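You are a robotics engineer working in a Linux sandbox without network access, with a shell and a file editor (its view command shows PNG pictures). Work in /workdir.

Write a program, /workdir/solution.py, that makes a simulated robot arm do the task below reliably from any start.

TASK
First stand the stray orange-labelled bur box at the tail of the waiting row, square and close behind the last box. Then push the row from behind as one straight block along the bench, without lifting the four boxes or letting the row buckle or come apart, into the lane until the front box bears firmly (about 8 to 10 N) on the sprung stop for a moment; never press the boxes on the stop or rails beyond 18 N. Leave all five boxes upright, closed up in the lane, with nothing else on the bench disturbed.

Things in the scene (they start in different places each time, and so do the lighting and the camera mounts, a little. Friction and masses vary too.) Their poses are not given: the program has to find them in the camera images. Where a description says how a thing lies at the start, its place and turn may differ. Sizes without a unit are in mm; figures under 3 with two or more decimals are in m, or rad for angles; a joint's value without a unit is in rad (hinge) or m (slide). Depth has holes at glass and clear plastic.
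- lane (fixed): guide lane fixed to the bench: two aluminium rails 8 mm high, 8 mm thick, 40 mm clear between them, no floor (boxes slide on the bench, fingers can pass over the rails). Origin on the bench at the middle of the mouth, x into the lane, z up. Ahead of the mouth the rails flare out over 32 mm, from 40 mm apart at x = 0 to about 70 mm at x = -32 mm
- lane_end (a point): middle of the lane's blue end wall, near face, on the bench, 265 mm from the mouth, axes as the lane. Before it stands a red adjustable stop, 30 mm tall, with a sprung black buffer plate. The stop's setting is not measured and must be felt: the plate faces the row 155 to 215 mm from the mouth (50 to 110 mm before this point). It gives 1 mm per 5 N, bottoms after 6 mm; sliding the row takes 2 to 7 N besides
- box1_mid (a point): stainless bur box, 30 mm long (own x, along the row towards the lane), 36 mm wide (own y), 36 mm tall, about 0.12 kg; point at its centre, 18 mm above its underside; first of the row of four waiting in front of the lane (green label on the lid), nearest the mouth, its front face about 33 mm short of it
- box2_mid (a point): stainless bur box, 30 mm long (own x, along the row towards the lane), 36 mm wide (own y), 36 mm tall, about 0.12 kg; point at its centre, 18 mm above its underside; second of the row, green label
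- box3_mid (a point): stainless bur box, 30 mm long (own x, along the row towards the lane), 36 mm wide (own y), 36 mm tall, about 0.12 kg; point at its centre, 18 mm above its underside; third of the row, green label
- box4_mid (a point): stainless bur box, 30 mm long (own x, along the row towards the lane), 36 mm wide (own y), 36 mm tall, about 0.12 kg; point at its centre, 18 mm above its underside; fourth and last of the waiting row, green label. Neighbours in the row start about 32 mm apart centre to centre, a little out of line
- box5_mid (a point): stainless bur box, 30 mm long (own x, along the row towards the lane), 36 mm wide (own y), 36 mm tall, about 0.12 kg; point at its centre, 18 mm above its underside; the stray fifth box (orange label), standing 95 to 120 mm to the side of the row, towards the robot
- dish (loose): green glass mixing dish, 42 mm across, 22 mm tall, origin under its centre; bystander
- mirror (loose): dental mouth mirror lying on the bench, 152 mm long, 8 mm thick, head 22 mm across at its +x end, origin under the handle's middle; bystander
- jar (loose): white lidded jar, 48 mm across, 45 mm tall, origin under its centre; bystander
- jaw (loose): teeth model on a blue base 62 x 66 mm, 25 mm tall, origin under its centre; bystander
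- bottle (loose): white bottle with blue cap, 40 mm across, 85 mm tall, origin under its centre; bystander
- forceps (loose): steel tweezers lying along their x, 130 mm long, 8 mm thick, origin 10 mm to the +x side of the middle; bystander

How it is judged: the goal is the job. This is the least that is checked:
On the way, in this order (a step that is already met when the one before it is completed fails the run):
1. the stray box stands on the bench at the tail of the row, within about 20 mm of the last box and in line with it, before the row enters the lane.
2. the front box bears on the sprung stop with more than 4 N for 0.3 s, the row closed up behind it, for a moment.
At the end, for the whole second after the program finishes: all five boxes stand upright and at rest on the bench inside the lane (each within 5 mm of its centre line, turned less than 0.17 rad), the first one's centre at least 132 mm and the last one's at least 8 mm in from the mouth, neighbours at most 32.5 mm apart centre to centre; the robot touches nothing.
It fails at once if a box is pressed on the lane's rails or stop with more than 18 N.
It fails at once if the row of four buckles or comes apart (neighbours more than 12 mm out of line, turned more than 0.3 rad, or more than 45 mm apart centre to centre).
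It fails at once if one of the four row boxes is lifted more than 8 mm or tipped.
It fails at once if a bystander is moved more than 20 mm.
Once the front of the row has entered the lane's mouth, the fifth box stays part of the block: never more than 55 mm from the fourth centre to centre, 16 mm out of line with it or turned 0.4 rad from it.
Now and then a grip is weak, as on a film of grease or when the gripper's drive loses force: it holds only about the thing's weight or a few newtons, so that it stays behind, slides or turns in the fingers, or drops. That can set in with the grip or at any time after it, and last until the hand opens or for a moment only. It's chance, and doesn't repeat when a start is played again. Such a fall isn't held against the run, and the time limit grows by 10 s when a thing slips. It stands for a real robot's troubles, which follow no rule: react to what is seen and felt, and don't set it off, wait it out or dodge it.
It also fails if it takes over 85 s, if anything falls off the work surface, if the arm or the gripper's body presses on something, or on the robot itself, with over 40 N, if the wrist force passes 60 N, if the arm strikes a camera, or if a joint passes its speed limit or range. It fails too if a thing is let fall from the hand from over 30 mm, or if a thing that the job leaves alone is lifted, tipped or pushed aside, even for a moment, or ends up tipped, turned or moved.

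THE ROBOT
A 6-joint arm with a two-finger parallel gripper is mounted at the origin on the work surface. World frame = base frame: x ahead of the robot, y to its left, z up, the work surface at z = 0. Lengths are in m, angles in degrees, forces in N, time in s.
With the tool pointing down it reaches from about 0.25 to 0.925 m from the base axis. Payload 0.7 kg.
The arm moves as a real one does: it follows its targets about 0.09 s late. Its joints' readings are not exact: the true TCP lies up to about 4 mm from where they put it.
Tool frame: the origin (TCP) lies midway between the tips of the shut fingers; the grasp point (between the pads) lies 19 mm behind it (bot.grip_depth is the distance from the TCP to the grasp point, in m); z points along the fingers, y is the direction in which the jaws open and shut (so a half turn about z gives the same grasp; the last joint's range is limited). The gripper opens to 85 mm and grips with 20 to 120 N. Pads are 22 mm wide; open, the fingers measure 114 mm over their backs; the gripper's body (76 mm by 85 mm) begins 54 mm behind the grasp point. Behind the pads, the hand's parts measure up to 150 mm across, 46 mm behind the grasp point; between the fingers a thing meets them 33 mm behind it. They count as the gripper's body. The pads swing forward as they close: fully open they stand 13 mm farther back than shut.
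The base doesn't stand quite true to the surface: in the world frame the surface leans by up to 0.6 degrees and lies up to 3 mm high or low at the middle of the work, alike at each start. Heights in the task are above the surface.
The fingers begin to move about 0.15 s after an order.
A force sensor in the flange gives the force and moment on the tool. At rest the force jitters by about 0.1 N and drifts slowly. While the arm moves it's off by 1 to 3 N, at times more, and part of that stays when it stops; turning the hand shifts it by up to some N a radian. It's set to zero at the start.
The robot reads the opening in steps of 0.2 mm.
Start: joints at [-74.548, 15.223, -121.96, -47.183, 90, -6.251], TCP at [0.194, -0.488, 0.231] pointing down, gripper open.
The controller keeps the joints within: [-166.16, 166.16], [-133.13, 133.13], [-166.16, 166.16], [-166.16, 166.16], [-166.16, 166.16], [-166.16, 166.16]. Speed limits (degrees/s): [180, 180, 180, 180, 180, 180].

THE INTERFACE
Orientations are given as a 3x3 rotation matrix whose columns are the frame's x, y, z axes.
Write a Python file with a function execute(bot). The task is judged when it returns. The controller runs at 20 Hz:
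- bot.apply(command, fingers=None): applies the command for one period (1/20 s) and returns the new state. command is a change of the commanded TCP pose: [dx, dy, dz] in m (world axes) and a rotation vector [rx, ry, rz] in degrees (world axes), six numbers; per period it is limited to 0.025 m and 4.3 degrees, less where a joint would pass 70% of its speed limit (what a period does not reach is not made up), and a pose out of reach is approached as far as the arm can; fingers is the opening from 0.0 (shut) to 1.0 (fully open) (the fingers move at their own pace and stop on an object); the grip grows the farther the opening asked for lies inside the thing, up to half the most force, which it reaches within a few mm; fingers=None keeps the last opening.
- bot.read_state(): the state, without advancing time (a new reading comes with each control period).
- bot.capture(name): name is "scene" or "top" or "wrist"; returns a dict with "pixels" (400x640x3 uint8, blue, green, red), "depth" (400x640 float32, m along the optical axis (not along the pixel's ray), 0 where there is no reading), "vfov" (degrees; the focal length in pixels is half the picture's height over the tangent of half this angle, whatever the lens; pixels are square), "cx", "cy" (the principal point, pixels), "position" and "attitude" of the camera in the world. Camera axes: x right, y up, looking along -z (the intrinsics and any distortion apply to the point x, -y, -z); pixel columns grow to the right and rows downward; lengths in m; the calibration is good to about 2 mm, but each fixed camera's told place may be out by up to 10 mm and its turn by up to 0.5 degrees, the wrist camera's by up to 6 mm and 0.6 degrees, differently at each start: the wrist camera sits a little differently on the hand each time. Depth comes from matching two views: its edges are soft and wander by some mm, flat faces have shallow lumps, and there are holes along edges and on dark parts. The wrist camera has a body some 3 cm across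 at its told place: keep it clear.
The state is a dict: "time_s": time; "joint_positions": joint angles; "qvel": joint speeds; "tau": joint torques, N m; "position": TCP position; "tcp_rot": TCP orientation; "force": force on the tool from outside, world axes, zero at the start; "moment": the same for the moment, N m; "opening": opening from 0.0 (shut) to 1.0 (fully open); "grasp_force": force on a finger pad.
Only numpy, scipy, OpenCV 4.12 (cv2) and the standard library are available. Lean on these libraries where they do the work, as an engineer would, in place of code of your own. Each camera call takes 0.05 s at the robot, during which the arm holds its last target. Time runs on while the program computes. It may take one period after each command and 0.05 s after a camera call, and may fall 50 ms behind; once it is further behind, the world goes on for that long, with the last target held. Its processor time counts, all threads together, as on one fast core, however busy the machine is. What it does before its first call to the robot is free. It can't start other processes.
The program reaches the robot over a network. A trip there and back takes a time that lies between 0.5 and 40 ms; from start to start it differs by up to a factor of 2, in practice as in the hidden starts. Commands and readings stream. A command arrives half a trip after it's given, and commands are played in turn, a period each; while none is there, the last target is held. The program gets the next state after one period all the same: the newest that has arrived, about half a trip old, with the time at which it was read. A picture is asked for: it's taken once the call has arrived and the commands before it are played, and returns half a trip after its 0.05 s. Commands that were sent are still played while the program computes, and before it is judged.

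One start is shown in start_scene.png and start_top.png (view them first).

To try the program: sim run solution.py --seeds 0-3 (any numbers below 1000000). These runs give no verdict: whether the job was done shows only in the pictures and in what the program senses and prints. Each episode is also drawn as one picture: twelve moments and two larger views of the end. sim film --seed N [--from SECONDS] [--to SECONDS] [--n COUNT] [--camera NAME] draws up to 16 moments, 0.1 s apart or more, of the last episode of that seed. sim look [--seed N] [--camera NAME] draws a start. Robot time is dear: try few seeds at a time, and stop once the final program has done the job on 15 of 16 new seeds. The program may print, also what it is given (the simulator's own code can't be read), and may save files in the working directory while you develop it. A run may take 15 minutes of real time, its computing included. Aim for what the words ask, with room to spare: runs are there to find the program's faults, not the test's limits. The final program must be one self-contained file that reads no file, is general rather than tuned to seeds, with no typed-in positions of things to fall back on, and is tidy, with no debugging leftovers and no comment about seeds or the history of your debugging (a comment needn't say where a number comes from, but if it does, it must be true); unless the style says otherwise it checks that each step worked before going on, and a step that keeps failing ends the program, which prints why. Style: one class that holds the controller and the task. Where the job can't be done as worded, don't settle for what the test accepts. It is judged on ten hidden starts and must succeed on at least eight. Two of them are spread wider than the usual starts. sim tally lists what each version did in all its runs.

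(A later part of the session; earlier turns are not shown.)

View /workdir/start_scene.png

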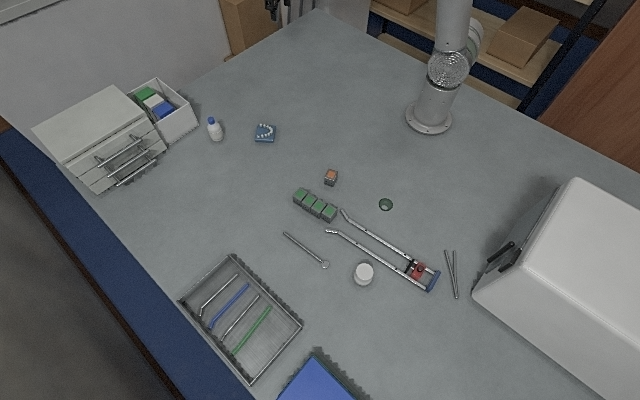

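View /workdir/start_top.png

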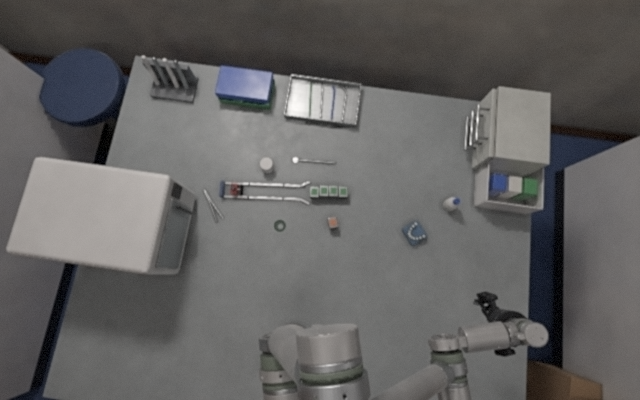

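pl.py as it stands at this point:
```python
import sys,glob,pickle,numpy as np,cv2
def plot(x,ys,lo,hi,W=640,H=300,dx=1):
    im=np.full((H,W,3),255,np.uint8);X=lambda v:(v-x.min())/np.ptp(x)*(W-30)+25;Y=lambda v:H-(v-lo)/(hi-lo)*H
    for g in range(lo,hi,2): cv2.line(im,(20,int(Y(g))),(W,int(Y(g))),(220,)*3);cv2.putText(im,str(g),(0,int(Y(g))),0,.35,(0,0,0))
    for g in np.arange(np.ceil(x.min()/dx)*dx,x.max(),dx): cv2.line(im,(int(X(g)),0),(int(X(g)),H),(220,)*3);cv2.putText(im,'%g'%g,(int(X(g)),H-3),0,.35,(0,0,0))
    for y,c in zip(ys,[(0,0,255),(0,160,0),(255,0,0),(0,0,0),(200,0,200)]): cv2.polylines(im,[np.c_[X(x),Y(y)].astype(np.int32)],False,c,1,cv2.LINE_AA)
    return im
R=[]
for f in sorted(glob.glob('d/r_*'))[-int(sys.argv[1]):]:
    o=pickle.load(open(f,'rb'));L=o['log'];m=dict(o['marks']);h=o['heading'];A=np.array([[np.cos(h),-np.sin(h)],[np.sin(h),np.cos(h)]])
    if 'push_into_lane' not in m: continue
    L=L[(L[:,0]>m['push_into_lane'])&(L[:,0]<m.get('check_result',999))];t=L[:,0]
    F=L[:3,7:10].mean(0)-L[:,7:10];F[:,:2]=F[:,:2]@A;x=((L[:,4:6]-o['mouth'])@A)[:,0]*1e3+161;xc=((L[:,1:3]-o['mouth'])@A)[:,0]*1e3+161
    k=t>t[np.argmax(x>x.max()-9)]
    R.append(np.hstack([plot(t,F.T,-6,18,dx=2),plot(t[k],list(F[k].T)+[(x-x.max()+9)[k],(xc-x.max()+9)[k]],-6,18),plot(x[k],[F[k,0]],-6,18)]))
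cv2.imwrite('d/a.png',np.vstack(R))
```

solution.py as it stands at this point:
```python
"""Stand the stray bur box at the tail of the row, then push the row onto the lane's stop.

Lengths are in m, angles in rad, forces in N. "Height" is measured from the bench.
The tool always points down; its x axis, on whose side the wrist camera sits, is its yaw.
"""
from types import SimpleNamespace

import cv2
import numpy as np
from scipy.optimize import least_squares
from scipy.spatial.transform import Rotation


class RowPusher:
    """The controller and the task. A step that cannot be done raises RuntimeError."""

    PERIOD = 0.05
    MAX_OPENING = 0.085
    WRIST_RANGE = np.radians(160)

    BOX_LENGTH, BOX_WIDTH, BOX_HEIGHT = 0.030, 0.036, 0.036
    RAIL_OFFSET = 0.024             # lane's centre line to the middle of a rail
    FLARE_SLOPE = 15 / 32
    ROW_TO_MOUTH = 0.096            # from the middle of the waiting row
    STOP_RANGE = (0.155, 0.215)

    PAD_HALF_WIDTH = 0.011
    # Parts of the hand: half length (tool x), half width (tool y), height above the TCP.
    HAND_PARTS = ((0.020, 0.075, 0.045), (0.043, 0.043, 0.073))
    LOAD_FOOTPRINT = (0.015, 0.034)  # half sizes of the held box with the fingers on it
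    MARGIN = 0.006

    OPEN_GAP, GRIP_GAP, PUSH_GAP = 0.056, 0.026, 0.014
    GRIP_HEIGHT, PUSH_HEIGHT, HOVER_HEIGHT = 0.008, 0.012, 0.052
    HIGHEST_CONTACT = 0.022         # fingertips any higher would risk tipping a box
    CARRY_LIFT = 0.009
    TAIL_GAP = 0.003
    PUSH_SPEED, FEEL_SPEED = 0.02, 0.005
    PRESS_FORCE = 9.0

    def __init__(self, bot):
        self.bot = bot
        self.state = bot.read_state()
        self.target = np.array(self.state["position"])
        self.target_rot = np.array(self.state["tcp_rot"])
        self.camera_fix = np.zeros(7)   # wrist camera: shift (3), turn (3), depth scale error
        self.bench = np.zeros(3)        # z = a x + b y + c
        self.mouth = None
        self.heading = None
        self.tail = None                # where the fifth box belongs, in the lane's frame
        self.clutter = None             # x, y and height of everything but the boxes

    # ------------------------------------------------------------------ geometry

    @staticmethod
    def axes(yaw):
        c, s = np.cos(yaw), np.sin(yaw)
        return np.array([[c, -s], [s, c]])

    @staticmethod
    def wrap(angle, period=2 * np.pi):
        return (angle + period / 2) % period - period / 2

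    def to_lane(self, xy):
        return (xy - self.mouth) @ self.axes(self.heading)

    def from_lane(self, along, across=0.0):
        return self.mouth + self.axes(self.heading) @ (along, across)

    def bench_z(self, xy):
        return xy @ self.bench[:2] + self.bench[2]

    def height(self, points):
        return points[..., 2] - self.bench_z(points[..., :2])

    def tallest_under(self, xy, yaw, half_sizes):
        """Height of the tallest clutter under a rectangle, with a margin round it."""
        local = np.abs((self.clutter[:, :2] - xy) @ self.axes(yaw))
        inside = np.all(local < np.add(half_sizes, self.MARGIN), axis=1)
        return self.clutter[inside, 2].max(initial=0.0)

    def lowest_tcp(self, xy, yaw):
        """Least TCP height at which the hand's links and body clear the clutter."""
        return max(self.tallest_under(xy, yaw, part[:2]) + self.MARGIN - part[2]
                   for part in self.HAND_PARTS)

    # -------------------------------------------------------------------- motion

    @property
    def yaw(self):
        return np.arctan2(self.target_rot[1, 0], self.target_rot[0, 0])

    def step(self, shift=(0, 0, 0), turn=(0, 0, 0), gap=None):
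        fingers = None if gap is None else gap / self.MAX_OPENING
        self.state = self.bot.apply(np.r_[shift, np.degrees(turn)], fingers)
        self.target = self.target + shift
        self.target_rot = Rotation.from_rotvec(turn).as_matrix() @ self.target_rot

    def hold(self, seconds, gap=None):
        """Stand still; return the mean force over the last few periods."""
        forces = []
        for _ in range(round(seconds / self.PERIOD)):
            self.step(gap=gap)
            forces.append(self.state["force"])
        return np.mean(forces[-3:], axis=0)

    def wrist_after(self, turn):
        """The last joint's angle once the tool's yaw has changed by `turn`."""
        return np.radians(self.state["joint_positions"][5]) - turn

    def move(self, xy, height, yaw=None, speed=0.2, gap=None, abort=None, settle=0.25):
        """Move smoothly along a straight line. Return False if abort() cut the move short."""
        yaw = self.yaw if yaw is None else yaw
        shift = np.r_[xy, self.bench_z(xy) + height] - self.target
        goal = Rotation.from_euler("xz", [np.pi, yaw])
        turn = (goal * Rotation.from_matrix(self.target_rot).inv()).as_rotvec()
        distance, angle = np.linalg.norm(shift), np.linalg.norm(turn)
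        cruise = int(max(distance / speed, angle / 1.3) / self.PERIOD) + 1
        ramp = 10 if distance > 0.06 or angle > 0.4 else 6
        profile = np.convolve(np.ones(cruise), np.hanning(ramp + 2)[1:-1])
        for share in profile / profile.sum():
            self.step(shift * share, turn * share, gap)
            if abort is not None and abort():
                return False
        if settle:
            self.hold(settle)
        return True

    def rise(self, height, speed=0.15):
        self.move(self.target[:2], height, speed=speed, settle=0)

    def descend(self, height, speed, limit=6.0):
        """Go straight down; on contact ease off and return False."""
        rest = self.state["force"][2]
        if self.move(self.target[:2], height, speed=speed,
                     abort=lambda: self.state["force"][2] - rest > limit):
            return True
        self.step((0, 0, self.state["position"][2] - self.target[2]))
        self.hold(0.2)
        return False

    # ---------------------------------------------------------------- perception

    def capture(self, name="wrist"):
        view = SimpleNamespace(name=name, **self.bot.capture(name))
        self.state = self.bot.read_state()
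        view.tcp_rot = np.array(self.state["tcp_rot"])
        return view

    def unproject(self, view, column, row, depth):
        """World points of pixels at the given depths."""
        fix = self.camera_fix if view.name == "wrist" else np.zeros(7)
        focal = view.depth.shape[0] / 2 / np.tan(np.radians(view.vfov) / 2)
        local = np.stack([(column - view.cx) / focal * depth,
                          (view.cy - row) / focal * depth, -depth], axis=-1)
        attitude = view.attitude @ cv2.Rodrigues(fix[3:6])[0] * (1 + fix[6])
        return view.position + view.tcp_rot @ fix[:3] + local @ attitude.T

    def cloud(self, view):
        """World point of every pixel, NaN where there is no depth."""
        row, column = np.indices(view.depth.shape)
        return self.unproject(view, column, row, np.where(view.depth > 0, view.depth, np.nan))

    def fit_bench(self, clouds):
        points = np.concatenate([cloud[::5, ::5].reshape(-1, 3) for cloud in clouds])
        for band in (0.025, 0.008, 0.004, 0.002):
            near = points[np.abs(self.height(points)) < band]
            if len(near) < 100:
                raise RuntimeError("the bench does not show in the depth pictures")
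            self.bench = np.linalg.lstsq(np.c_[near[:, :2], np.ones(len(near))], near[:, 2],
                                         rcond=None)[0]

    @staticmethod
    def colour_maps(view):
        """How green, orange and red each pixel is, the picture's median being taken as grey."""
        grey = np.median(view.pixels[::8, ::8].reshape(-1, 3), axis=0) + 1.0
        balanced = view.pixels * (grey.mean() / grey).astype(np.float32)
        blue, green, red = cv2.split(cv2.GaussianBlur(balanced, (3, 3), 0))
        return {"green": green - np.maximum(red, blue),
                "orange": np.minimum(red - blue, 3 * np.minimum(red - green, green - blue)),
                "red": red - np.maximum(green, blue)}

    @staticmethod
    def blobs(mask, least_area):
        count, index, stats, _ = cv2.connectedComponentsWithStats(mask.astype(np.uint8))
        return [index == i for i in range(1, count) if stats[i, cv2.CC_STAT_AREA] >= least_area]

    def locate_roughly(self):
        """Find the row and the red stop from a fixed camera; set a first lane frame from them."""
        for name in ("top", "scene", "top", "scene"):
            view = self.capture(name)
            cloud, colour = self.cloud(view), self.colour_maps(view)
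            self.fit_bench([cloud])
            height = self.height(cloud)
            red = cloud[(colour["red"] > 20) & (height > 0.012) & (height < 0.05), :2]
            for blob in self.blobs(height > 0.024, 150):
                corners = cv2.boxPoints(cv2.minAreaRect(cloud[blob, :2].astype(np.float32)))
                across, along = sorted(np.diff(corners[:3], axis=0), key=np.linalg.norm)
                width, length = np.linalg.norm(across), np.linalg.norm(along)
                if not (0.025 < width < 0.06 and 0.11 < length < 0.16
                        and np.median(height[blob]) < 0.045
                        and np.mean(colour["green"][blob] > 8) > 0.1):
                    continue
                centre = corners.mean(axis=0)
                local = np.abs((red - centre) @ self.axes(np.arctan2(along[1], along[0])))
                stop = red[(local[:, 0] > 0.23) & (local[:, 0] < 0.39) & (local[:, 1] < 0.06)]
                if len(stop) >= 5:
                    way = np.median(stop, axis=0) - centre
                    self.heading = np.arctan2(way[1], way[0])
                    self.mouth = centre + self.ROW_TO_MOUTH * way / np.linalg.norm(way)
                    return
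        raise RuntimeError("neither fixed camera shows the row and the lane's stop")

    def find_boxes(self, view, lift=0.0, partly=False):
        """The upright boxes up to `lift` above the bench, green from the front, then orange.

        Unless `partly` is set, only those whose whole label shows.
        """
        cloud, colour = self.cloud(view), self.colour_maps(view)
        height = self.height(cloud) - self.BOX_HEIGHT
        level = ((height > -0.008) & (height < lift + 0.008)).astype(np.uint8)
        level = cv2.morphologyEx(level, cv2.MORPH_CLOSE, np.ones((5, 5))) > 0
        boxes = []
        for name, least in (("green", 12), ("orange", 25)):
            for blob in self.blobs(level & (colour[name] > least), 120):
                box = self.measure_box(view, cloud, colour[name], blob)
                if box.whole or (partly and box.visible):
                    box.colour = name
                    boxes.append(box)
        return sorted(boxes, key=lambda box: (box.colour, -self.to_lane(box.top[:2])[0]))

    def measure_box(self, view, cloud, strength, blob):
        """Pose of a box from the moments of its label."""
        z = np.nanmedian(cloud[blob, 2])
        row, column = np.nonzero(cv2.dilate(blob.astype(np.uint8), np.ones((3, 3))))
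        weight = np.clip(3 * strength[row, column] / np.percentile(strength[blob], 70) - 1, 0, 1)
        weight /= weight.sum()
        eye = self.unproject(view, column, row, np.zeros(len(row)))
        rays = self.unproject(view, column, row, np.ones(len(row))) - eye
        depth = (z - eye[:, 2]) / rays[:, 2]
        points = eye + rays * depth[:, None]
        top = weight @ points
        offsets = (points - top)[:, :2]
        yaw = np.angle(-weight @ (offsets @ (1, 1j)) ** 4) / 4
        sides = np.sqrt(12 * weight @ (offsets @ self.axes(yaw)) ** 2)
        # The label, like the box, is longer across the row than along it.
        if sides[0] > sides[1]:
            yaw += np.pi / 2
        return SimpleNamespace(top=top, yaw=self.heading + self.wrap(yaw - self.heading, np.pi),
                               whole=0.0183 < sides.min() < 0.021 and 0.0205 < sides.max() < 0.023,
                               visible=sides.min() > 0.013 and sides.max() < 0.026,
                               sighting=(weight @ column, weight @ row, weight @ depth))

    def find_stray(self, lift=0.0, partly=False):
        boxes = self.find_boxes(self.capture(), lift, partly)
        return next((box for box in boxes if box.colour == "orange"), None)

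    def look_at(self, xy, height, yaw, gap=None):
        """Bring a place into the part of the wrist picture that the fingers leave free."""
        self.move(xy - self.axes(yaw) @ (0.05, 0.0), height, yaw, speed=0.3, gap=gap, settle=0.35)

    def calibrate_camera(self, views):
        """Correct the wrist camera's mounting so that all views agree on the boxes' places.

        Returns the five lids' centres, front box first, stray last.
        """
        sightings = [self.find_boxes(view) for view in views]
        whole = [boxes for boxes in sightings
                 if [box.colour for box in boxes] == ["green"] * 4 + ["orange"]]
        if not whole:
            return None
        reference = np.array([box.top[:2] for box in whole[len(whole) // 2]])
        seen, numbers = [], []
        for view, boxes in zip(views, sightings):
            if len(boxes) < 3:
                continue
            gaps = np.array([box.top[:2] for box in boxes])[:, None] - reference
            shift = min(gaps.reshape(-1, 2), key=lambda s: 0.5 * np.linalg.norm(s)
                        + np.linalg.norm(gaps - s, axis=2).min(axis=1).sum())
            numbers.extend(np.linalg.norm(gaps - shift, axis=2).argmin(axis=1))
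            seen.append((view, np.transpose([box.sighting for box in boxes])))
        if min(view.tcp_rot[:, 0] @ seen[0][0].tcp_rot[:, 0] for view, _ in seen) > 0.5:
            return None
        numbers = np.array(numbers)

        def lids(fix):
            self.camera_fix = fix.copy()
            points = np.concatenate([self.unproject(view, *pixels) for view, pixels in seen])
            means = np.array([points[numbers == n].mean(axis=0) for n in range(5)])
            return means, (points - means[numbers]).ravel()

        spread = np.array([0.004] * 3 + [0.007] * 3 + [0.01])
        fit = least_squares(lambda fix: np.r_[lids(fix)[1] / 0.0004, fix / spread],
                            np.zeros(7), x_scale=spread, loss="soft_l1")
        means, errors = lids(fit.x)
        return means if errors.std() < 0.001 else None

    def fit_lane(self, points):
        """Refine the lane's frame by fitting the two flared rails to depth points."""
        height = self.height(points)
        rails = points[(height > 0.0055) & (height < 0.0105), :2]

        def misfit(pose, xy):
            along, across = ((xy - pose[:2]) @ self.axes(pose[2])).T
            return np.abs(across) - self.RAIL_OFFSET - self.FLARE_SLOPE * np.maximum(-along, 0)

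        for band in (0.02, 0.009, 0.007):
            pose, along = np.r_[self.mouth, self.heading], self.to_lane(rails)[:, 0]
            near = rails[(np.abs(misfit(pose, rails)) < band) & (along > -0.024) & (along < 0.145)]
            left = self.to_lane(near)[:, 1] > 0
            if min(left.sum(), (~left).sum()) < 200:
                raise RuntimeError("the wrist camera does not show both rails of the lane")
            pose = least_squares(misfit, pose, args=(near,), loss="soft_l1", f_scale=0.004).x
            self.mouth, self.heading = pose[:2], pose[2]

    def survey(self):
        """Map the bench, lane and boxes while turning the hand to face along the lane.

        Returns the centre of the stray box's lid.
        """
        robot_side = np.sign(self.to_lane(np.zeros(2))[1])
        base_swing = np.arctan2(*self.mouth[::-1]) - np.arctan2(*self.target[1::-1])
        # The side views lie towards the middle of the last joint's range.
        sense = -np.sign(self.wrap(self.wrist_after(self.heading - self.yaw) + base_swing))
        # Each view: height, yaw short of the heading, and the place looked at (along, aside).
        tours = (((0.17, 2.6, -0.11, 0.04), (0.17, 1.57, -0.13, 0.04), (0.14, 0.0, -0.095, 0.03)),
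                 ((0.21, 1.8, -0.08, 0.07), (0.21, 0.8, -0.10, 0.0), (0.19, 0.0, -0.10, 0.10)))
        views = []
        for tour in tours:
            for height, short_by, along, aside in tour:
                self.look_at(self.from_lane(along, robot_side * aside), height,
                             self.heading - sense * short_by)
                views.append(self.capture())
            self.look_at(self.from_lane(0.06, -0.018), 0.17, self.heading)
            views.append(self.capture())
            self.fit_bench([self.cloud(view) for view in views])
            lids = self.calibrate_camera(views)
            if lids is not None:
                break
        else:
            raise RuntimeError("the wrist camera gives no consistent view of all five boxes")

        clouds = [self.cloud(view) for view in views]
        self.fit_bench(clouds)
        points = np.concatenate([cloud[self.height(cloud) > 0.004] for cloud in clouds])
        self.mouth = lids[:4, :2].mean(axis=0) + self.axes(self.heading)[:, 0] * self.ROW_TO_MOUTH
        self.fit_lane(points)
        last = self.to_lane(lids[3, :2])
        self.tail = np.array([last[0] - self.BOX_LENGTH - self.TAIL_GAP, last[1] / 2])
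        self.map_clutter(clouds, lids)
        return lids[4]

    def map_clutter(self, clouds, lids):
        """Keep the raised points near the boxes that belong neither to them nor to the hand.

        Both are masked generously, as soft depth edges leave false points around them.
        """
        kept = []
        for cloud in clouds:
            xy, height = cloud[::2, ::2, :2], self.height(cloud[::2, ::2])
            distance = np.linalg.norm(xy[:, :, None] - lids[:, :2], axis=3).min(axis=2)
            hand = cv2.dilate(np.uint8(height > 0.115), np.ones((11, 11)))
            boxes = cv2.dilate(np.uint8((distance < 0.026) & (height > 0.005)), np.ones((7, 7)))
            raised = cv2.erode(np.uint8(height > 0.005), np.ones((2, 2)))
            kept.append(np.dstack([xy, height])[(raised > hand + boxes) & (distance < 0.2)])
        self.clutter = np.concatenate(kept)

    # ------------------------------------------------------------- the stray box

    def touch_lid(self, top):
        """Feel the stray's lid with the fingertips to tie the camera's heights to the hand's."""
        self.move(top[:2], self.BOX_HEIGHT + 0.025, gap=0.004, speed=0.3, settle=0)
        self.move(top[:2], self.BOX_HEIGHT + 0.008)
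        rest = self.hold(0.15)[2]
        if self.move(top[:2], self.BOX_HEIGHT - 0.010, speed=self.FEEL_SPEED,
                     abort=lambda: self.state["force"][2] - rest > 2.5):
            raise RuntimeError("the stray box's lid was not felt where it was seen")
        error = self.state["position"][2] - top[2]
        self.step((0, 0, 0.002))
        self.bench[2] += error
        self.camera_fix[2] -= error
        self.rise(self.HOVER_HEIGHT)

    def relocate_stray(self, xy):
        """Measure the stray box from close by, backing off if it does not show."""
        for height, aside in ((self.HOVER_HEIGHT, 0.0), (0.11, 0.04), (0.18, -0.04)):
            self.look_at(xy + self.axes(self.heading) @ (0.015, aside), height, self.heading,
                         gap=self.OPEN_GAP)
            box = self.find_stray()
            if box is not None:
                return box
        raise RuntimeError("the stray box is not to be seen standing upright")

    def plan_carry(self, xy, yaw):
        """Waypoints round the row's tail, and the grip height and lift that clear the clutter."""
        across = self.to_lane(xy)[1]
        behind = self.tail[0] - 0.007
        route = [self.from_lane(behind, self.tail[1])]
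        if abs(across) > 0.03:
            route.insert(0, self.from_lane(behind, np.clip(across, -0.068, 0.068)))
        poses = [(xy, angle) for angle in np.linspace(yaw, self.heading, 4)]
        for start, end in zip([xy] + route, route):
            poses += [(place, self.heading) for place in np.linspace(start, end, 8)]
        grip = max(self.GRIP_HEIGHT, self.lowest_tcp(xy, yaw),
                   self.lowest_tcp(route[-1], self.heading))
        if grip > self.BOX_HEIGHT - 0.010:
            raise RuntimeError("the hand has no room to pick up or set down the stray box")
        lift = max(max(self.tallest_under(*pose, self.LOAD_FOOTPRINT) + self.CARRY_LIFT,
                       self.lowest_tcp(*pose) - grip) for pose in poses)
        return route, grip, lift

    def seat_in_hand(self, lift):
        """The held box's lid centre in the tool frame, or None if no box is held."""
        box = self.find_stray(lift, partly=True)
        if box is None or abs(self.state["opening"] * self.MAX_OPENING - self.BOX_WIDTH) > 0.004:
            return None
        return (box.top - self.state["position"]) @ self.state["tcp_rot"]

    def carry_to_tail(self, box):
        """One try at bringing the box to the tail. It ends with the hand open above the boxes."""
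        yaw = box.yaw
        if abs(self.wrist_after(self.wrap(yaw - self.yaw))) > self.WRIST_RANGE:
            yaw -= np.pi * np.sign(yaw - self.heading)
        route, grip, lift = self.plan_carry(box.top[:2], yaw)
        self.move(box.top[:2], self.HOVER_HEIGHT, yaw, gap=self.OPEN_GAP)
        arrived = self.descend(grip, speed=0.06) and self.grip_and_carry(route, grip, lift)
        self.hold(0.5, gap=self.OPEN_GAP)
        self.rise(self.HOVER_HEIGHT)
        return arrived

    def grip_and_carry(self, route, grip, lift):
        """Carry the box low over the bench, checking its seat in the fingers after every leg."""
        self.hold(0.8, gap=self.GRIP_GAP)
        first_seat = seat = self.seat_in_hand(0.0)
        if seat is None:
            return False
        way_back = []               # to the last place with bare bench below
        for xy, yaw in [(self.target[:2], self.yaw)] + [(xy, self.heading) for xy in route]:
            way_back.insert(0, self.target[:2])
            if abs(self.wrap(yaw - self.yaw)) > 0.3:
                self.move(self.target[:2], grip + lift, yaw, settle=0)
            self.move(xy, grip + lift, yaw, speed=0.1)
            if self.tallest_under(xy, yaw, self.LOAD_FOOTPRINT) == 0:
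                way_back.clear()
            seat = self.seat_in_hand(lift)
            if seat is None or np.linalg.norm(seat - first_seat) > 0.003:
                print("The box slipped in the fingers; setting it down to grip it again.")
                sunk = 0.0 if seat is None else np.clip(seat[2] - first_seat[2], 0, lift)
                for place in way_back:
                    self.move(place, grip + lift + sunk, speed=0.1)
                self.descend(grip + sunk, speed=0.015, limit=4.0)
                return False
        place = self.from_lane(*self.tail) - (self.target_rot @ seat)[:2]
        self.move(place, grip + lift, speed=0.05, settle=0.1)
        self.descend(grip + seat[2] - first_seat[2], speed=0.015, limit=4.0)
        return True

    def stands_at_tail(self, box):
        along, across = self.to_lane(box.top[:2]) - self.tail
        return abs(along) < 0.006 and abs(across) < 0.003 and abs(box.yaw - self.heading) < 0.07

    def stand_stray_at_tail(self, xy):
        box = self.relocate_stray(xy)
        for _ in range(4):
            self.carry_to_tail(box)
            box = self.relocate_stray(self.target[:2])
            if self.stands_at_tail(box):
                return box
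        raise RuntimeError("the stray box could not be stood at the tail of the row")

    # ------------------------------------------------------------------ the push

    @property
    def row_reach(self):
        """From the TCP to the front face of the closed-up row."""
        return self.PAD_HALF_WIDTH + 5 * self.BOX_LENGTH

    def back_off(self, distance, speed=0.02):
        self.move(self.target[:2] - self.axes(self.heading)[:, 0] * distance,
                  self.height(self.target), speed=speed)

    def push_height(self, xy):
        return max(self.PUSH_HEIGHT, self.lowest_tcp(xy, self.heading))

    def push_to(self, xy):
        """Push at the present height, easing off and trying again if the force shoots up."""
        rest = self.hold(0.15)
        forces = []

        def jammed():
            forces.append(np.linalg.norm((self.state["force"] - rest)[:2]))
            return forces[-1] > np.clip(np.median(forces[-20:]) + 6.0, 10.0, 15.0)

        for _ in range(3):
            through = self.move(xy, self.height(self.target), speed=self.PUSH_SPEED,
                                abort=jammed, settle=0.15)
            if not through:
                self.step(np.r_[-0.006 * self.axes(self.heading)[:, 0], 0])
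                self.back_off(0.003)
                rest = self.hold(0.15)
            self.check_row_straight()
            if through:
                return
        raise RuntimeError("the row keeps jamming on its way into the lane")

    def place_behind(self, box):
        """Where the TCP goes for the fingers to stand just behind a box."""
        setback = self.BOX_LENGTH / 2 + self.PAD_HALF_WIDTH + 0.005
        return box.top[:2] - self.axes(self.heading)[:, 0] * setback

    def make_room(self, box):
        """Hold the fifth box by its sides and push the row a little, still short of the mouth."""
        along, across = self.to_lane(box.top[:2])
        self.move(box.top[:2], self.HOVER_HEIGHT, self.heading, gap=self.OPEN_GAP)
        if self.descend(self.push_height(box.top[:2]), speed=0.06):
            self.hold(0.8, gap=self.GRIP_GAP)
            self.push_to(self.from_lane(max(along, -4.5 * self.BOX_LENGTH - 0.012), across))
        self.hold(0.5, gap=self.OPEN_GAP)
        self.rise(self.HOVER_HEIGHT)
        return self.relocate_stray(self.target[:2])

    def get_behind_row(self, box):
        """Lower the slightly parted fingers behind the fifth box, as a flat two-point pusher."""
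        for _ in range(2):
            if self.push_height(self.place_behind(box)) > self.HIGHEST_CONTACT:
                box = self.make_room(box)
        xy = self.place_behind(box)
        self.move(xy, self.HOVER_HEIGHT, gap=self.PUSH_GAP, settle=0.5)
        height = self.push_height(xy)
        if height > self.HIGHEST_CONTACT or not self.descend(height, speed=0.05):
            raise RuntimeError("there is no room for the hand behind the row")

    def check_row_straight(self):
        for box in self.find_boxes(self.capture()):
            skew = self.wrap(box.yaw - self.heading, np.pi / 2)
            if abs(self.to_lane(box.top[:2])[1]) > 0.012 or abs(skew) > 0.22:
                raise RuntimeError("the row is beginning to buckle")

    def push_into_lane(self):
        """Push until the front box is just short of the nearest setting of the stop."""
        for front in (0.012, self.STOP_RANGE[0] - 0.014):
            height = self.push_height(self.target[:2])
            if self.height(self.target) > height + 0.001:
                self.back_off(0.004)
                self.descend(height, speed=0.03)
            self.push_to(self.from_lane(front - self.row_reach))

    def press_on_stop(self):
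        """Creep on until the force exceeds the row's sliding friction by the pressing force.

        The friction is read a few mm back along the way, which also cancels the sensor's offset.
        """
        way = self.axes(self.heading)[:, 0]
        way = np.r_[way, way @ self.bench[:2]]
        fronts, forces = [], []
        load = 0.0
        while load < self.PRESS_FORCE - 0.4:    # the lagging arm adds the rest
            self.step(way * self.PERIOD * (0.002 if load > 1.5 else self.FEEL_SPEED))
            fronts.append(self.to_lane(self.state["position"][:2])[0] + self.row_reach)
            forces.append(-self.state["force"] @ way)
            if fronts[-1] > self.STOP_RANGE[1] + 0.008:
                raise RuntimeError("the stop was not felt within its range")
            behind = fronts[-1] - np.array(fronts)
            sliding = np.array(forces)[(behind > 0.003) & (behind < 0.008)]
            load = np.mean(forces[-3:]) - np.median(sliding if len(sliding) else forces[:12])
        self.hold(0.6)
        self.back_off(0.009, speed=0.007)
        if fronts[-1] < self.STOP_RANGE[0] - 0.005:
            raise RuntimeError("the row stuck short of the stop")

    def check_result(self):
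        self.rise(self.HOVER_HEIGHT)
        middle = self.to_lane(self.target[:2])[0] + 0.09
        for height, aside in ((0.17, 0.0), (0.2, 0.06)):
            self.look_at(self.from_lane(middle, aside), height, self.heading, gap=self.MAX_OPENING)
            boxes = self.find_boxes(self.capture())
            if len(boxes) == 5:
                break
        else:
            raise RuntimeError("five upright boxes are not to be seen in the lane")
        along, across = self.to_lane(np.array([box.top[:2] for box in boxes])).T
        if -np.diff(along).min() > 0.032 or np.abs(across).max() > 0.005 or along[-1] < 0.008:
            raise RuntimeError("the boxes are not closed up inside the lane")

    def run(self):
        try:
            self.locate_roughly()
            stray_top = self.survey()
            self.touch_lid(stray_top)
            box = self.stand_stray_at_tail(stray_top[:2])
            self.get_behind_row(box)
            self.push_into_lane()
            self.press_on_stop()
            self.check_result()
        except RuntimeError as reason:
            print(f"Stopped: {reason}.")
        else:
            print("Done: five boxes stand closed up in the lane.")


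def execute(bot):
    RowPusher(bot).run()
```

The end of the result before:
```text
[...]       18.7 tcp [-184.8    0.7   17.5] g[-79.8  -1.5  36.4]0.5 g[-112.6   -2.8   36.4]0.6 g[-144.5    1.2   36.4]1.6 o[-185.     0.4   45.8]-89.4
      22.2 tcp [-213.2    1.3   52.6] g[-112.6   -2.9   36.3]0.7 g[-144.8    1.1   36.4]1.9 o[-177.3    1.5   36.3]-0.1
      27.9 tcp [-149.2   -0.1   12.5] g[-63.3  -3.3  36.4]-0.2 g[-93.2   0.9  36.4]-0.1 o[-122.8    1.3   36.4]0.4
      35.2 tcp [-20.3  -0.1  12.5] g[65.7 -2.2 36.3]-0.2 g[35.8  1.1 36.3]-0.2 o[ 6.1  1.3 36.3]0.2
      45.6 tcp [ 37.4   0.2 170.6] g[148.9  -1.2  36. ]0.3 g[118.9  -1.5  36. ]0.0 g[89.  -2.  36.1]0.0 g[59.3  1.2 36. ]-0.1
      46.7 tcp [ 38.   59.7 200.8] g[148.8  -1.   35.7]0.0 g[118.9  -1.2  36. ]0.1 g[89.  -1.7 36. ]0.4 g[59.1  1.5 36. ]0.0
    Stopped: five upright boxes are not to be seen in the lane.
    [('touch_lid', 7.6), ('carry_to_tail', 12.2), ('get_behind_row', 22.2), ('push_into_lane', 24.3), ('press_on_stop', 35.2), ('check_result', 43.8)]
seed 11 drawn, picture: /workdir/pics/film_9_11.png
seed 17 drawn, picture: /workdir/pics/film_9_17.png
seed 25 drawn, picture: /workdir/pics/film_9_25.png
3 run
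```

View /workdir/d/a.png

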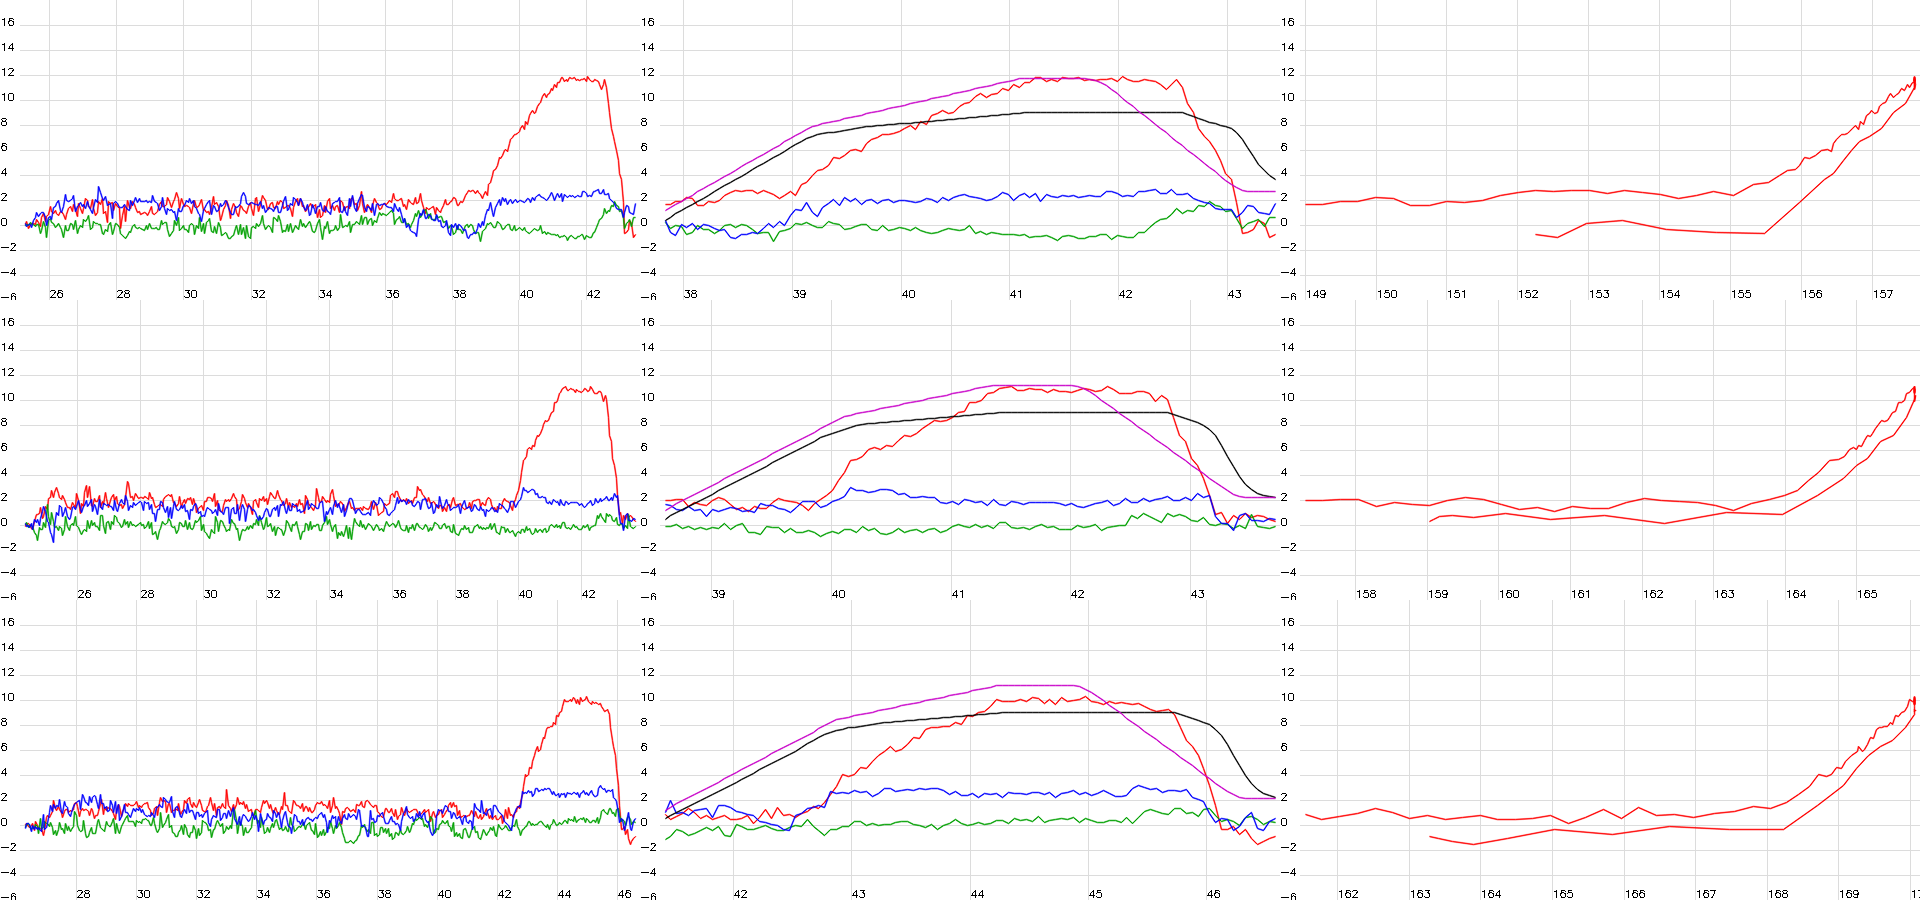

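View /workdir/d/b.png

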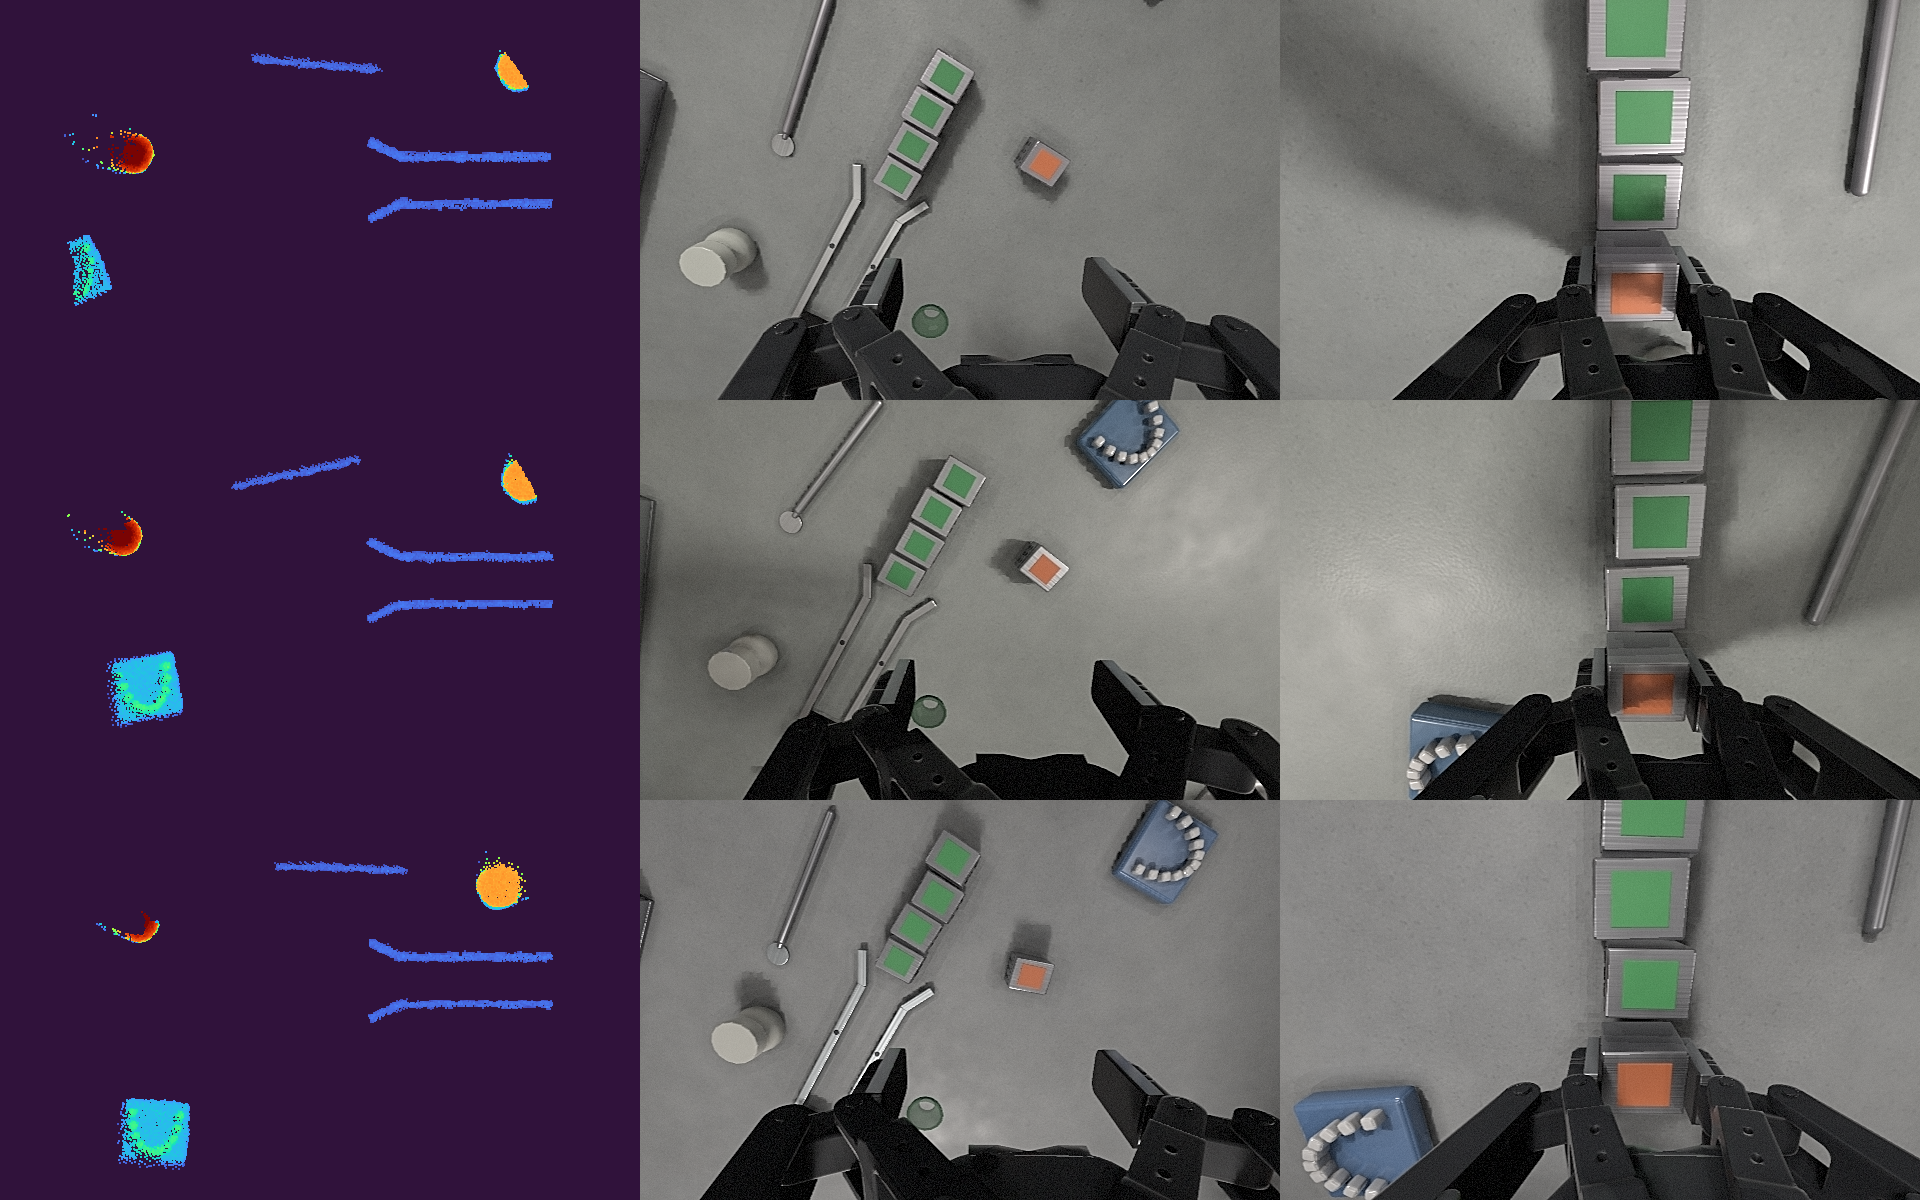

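```bash
cd /workdir; cat > lb.py <<'E'
import pickle,glob,numpy as np,cv2,sys
from types import SimpleNamespace as N
src=open('solution.py').read().replace("sighting=(","sides=sides,sighting=(");exec(src)
np.set_printoptions(precision=2,suppress=True,linewidth=150)
S={'green':[],'orange':[]};T=[]
for n,f in enumerate(sorted(glob.glob('d/r_*'))):
    o=pickle.load(open(f,'rb'));r=RowPusher.__new__(RowPusher);r.__dict__.update(o)
    for k,v in enumerate(o['views']):
        if v['name']!='wrist':continue
        for b in r.find_boxes(N(**v),.04,True):
            u,w=int(b.sighting[0]),int(b.sighting[1])
            if b.whole:S[b.colour].append(np.sort(b.sides)*1e3)
            elif 35<w<235 or (b.colour=='orange'):
                im=cv2.resize(cv2.getRectSubPix(v['pixels'],(80,80),(u,w)),(160,160));cv2.putText(im,'%d/%d %.1f %.1f'%(n,k,*np.sort(b.sides)*1e3),(0,14),0,.5,(0,255,255));T.append(im)
for c in S: print(c,len(S[c]),np.percentile(S[c],[0,5,50,95,100],axis=0).T)
T+=[np.zeros((160,160,3),np.uint8)]*(10-len(T)%10);cv2.imwrite('d/b.png',np.vstack([np.hstack(T[i:i+10]) for i in range(0,len(T),10)]))
E
python3 lb.py
```

View /workdir/d/b.png

```text
green 192 [[18.5  18.88 19.51 19.88 20.06]
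 [20.5  20.67 21.4  21.8  21.99]]
orange 50 [[18.49 18.75 19.48 19.95 20.37]
 [20.57 20.69 21.22 21.49 21.52]]
```

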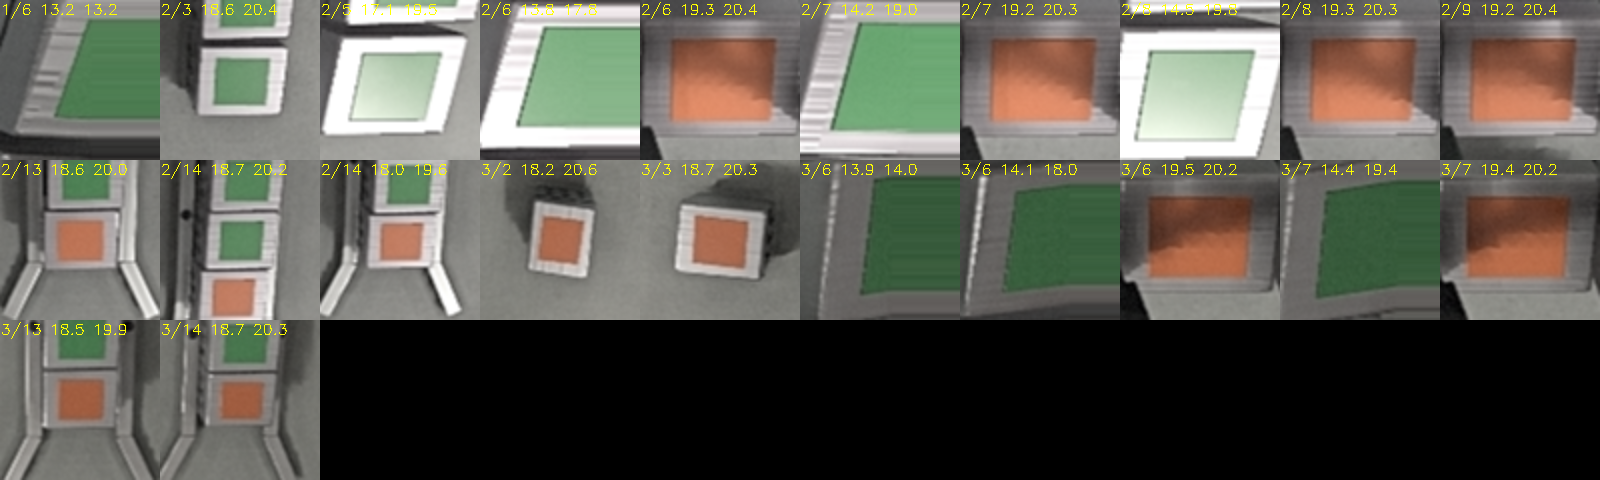

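```bash
cd /workdir; python3 - <<'E'
s=open('solution.py').read()
def rep(a,b):
    global s
    assert s.count(a)==1,a
    s=s.replace(a,b)
rep('''        weight = np.clip(3 * strength[row, column] / np.percentile(strength[blob], 70) - 1, 0, 1)
''','''        # Weighing against the colour close by keeps shadow and glare from shifting the outline.
        nearby = cv2.dilate(strength, np.ones((5, 5)))[row, column]
        weight = np.clip(3 * strength[row, column] / nearby - 0.8, 0, 1)
''')
rep('''        # The label, like the box, is longer across the row than along it.
        if sides[0] > sides[1]:
''','''        # Label and lid are both longer across the box than along it; each has a vote.
        around = cloud[max(row.min() - 25, 0):row.max() + 25,
                       max(column.min() - 25, 0):column.max() + 25] - top
        lid = np.abs(around[np.abs(around[..., 2]) < 0.004, :2] @ self.axes(yaw))
        rim = np.sum((lid > 0.0145) & (lid < 0.018) & (lid[:, ::-1] < 0.011), axis=0)
        if (sides[0] - sides[1]) / 0.002 + (rim[0] - rim[1]) / (rim.sum() + 10) > 0:
''')
rep("whole=0.0183 < sides.min() < 0.021 and 0.0205 < sides.max() < 0.023","whole=0.018 < sides.min() < 0.022 and 0.020 < sides.max() < 0.024")
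rep('(("green", 12), ("orange", 25))','(("green", 12), ("orange", 20))')
rep('''            boxes = self.find_boxes(self.capture())
            if len(boxes) == 5:''','''            boxes = self.find_boxes(self.capture(), partly=True)
            if len(boxes) == 5:''')
open('solution.py','w').write(s)
E
sed -i 's/"sides=sides,sighting=("/"sides=sides,rim=rim,sighting=("/; s/S\[b.colour\].append(np.sort(b.sides)\*1e3)/S[b.colour].append(np.r_[np.sort(b.sides)*1e3,np.ptp(b.sides)*1e3,np.sign(b.sides[0]-b.sides[1])*(b.rim[0]-b.rim[1])\/(b.rim.sum()+10),np.degrees(b.yaw-r.heading)])/' lb.py; python3 lb.py
```

```text
green 198 [[18.3  19.6  20.35 21.09 21.91]
 [20.94 21.52 22.29 22.91 23.34]
 [ 1.18  1.46  1.91  2.16  3.71]
 [-0.44 -0.25  0.38  0.88  0.97]
 [-2.11 -1.59  0.08  1.9   3.05]]
orange 62 [[18.99 19.35 20.23 20.69 20.85]
 [20.42 21.07 22.06 22.52 22.82]
 [ 1.27  1.41  1.69  2.19  2.48]
 [-0.03 -0.01  0.71  0.92  0.95]
 [-7.13 -6.79  0.12 21.05 21.85]]
```

```bash
cd /workdir; for p in "0.238 31" "0.262 32"; do set -- $p; cat solution.py tail.py > dev.py; cat >> dev.py <<E
def _mc(s,*a):
    RowPusher.map_clutter(s,*a);t=np.linspace(0,6.28,40);c=s.from_lane(-$1)
    s.clutter=np.vstack([s.clutter]+[np.c_[c[0]+r*np.cos(t),c[1]+r*np.sin(t),t*0+h] for r,h in((.02,.062),(.012,.085))])
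Dev.map_clutter=_mc
E
sim run dev.py --seeds $2; done; python3 pl.py 2
```

View /workdir/d/a.png

```text
seed 31: stopped at 59.94 s: the program stopped with an error, or used up its computing time (59.94 s, 0.24 s of it while the program computed)
  peaks (forces smoothed over 0.04 s; joint_speed as a share of its limit): {'wrist_N': 10.31, 'joint_speed': 0.45}
  printed:
    Traceback (most recent call last):
      File "/workdir/dev.py", line 633, in execute
        try: r.run()
             ~~~~~^^
      File "/workdir/dev.py", line 600, in run
        self.check_result()
        ~~~~~~~~~~~~~~~~~^^
      File "/workdir/dev.py", line 628, in f
        s.marks.append((n,s.state['time_s']));return getattr(RowPusher,n)(s,*a)
                                                     ~~~~~~~~~~~~~~~~~~~~^^^^^^
      File "/workdir/dev.py", line 582, in check_result
        boxes = self.find_boxes(self.capture(), partly=True)
    TypeError: Dev.find_boxes() got an unexpected keyword argument 'partly'
      ggggo  gggg  ggggo  gg  13.1 tcp [-128.9  108.3   53.3] g[-47.7  -2.3  36.3]1.7 g[-79.8   0.8  36.4]0.9 g[-112.3   -0.1   36.4]-0.7 g[-144.6   -2.5   36.4]1.6 o[-92.3 108.9  36.4]7.0
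      grip,lift [18.  9.] fix [-3.3 -3.  -0.4  0.5  9.3  1.3 -4.1] bench [-4.5 -3.8  3.5] lane [596.1  -9.5] 89.6
      15.8 tcp [-92.6 109.   18.3] g[-50.    5.   36.3]61.4 g[-80.    1.3  36.5]2.4 g[-104.8   -3.8   36.5]-58.2 o[-92.5 109.2  36.4]6.7
      16.4 tcp [-92.8 108.3  27.6] g[-48.6   0.3  36.3]-86.1 g[-79.8   1.   36.4]0.7 g[-105.5   -2.6   36.5]-59.1 o[-92.7 108.5  45.8]6.7
      18.3 tcp [-184.8   68.    27.5] g[-82.9   0.5  36.4]2.1 g[-112.3   -0.5   36.3]-0.6 g[-144.6   -2.9   36.4]1.4 o[-184.7   68.2   45.6]-0.7
      19.7 tcp [-184.7   -1.5   27.4] g[-82.7   0.2  36.2]1.0 g[-112.2   -0.8   36.3]-0.7 g[-144.6   -3.3   36.2]1.4 o[-184.6   -1.3   45.5]-0.4
      23.1 tcp [-213.5   -1.3   52.6] g[-112.3   -0.9   36.2]-0.9 g[-144.6   -3.3   36.2]1.3 o[-177.6   -1.6   36.2]-0.5
      27.9 tcp [-147.1   -1.5   18.4] g[-57.9   0.8  36.2]-0.3 g[-87.8   0.1  36.2]-0.3 g[-117.7   -2.4   36.2]-0.1 o[-147.6   -1.4   36.3]-0.1
      29.7 tcp [-182.4   -1.5   52.6] g[-87.9   0.   36.2]-0.4 g[-117.8   -2.5   36.2]-0.2 o[-147.8   -1.5   36.1]-0.3
      33.8 tcp [-149.3   -0.1   18.5] g[-63.3   1.5  36.2]-0.4 g[-93.2  -0.9  36.2]-0.3 o[-123.     0.4   36.2]-0.3
      42.8 tcp [-20.2  -0.1  12.5] g[65.7  1.9 36. ]-0.3 g[35.8  0.2 36. ]-0.3 o[ 6.   1.6 36. ]-0.3
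    [('touch_lid', 8.0), ('carry_to_tail', 13.1), ('get_behind_row', 23.1), ('make_room', 23.1), ('push_into_lane', 31.7), ('press_on_stop', 42.8), ('check_result', 58.1)]
seed 31 drawn, picture: /workdir/pics/film_10_31.png
1 run
seed 32: ran (16.77 s, 0.36 s of it while the program computed)
  peaks (forces smoothed over 0.04 s; joint_speed as a share of its limit): {'wrist_N': 1.21, 'joint_speed': 0.46}
  printed:
      ggo  go  go  o  ggo  go  go  o  go  go  go  oStopped: the wrist camera gives no consistent view of all five boxes.
    []
seed 32 drawn, picture: /workdir/pics/film_11_32.png
1 run
```

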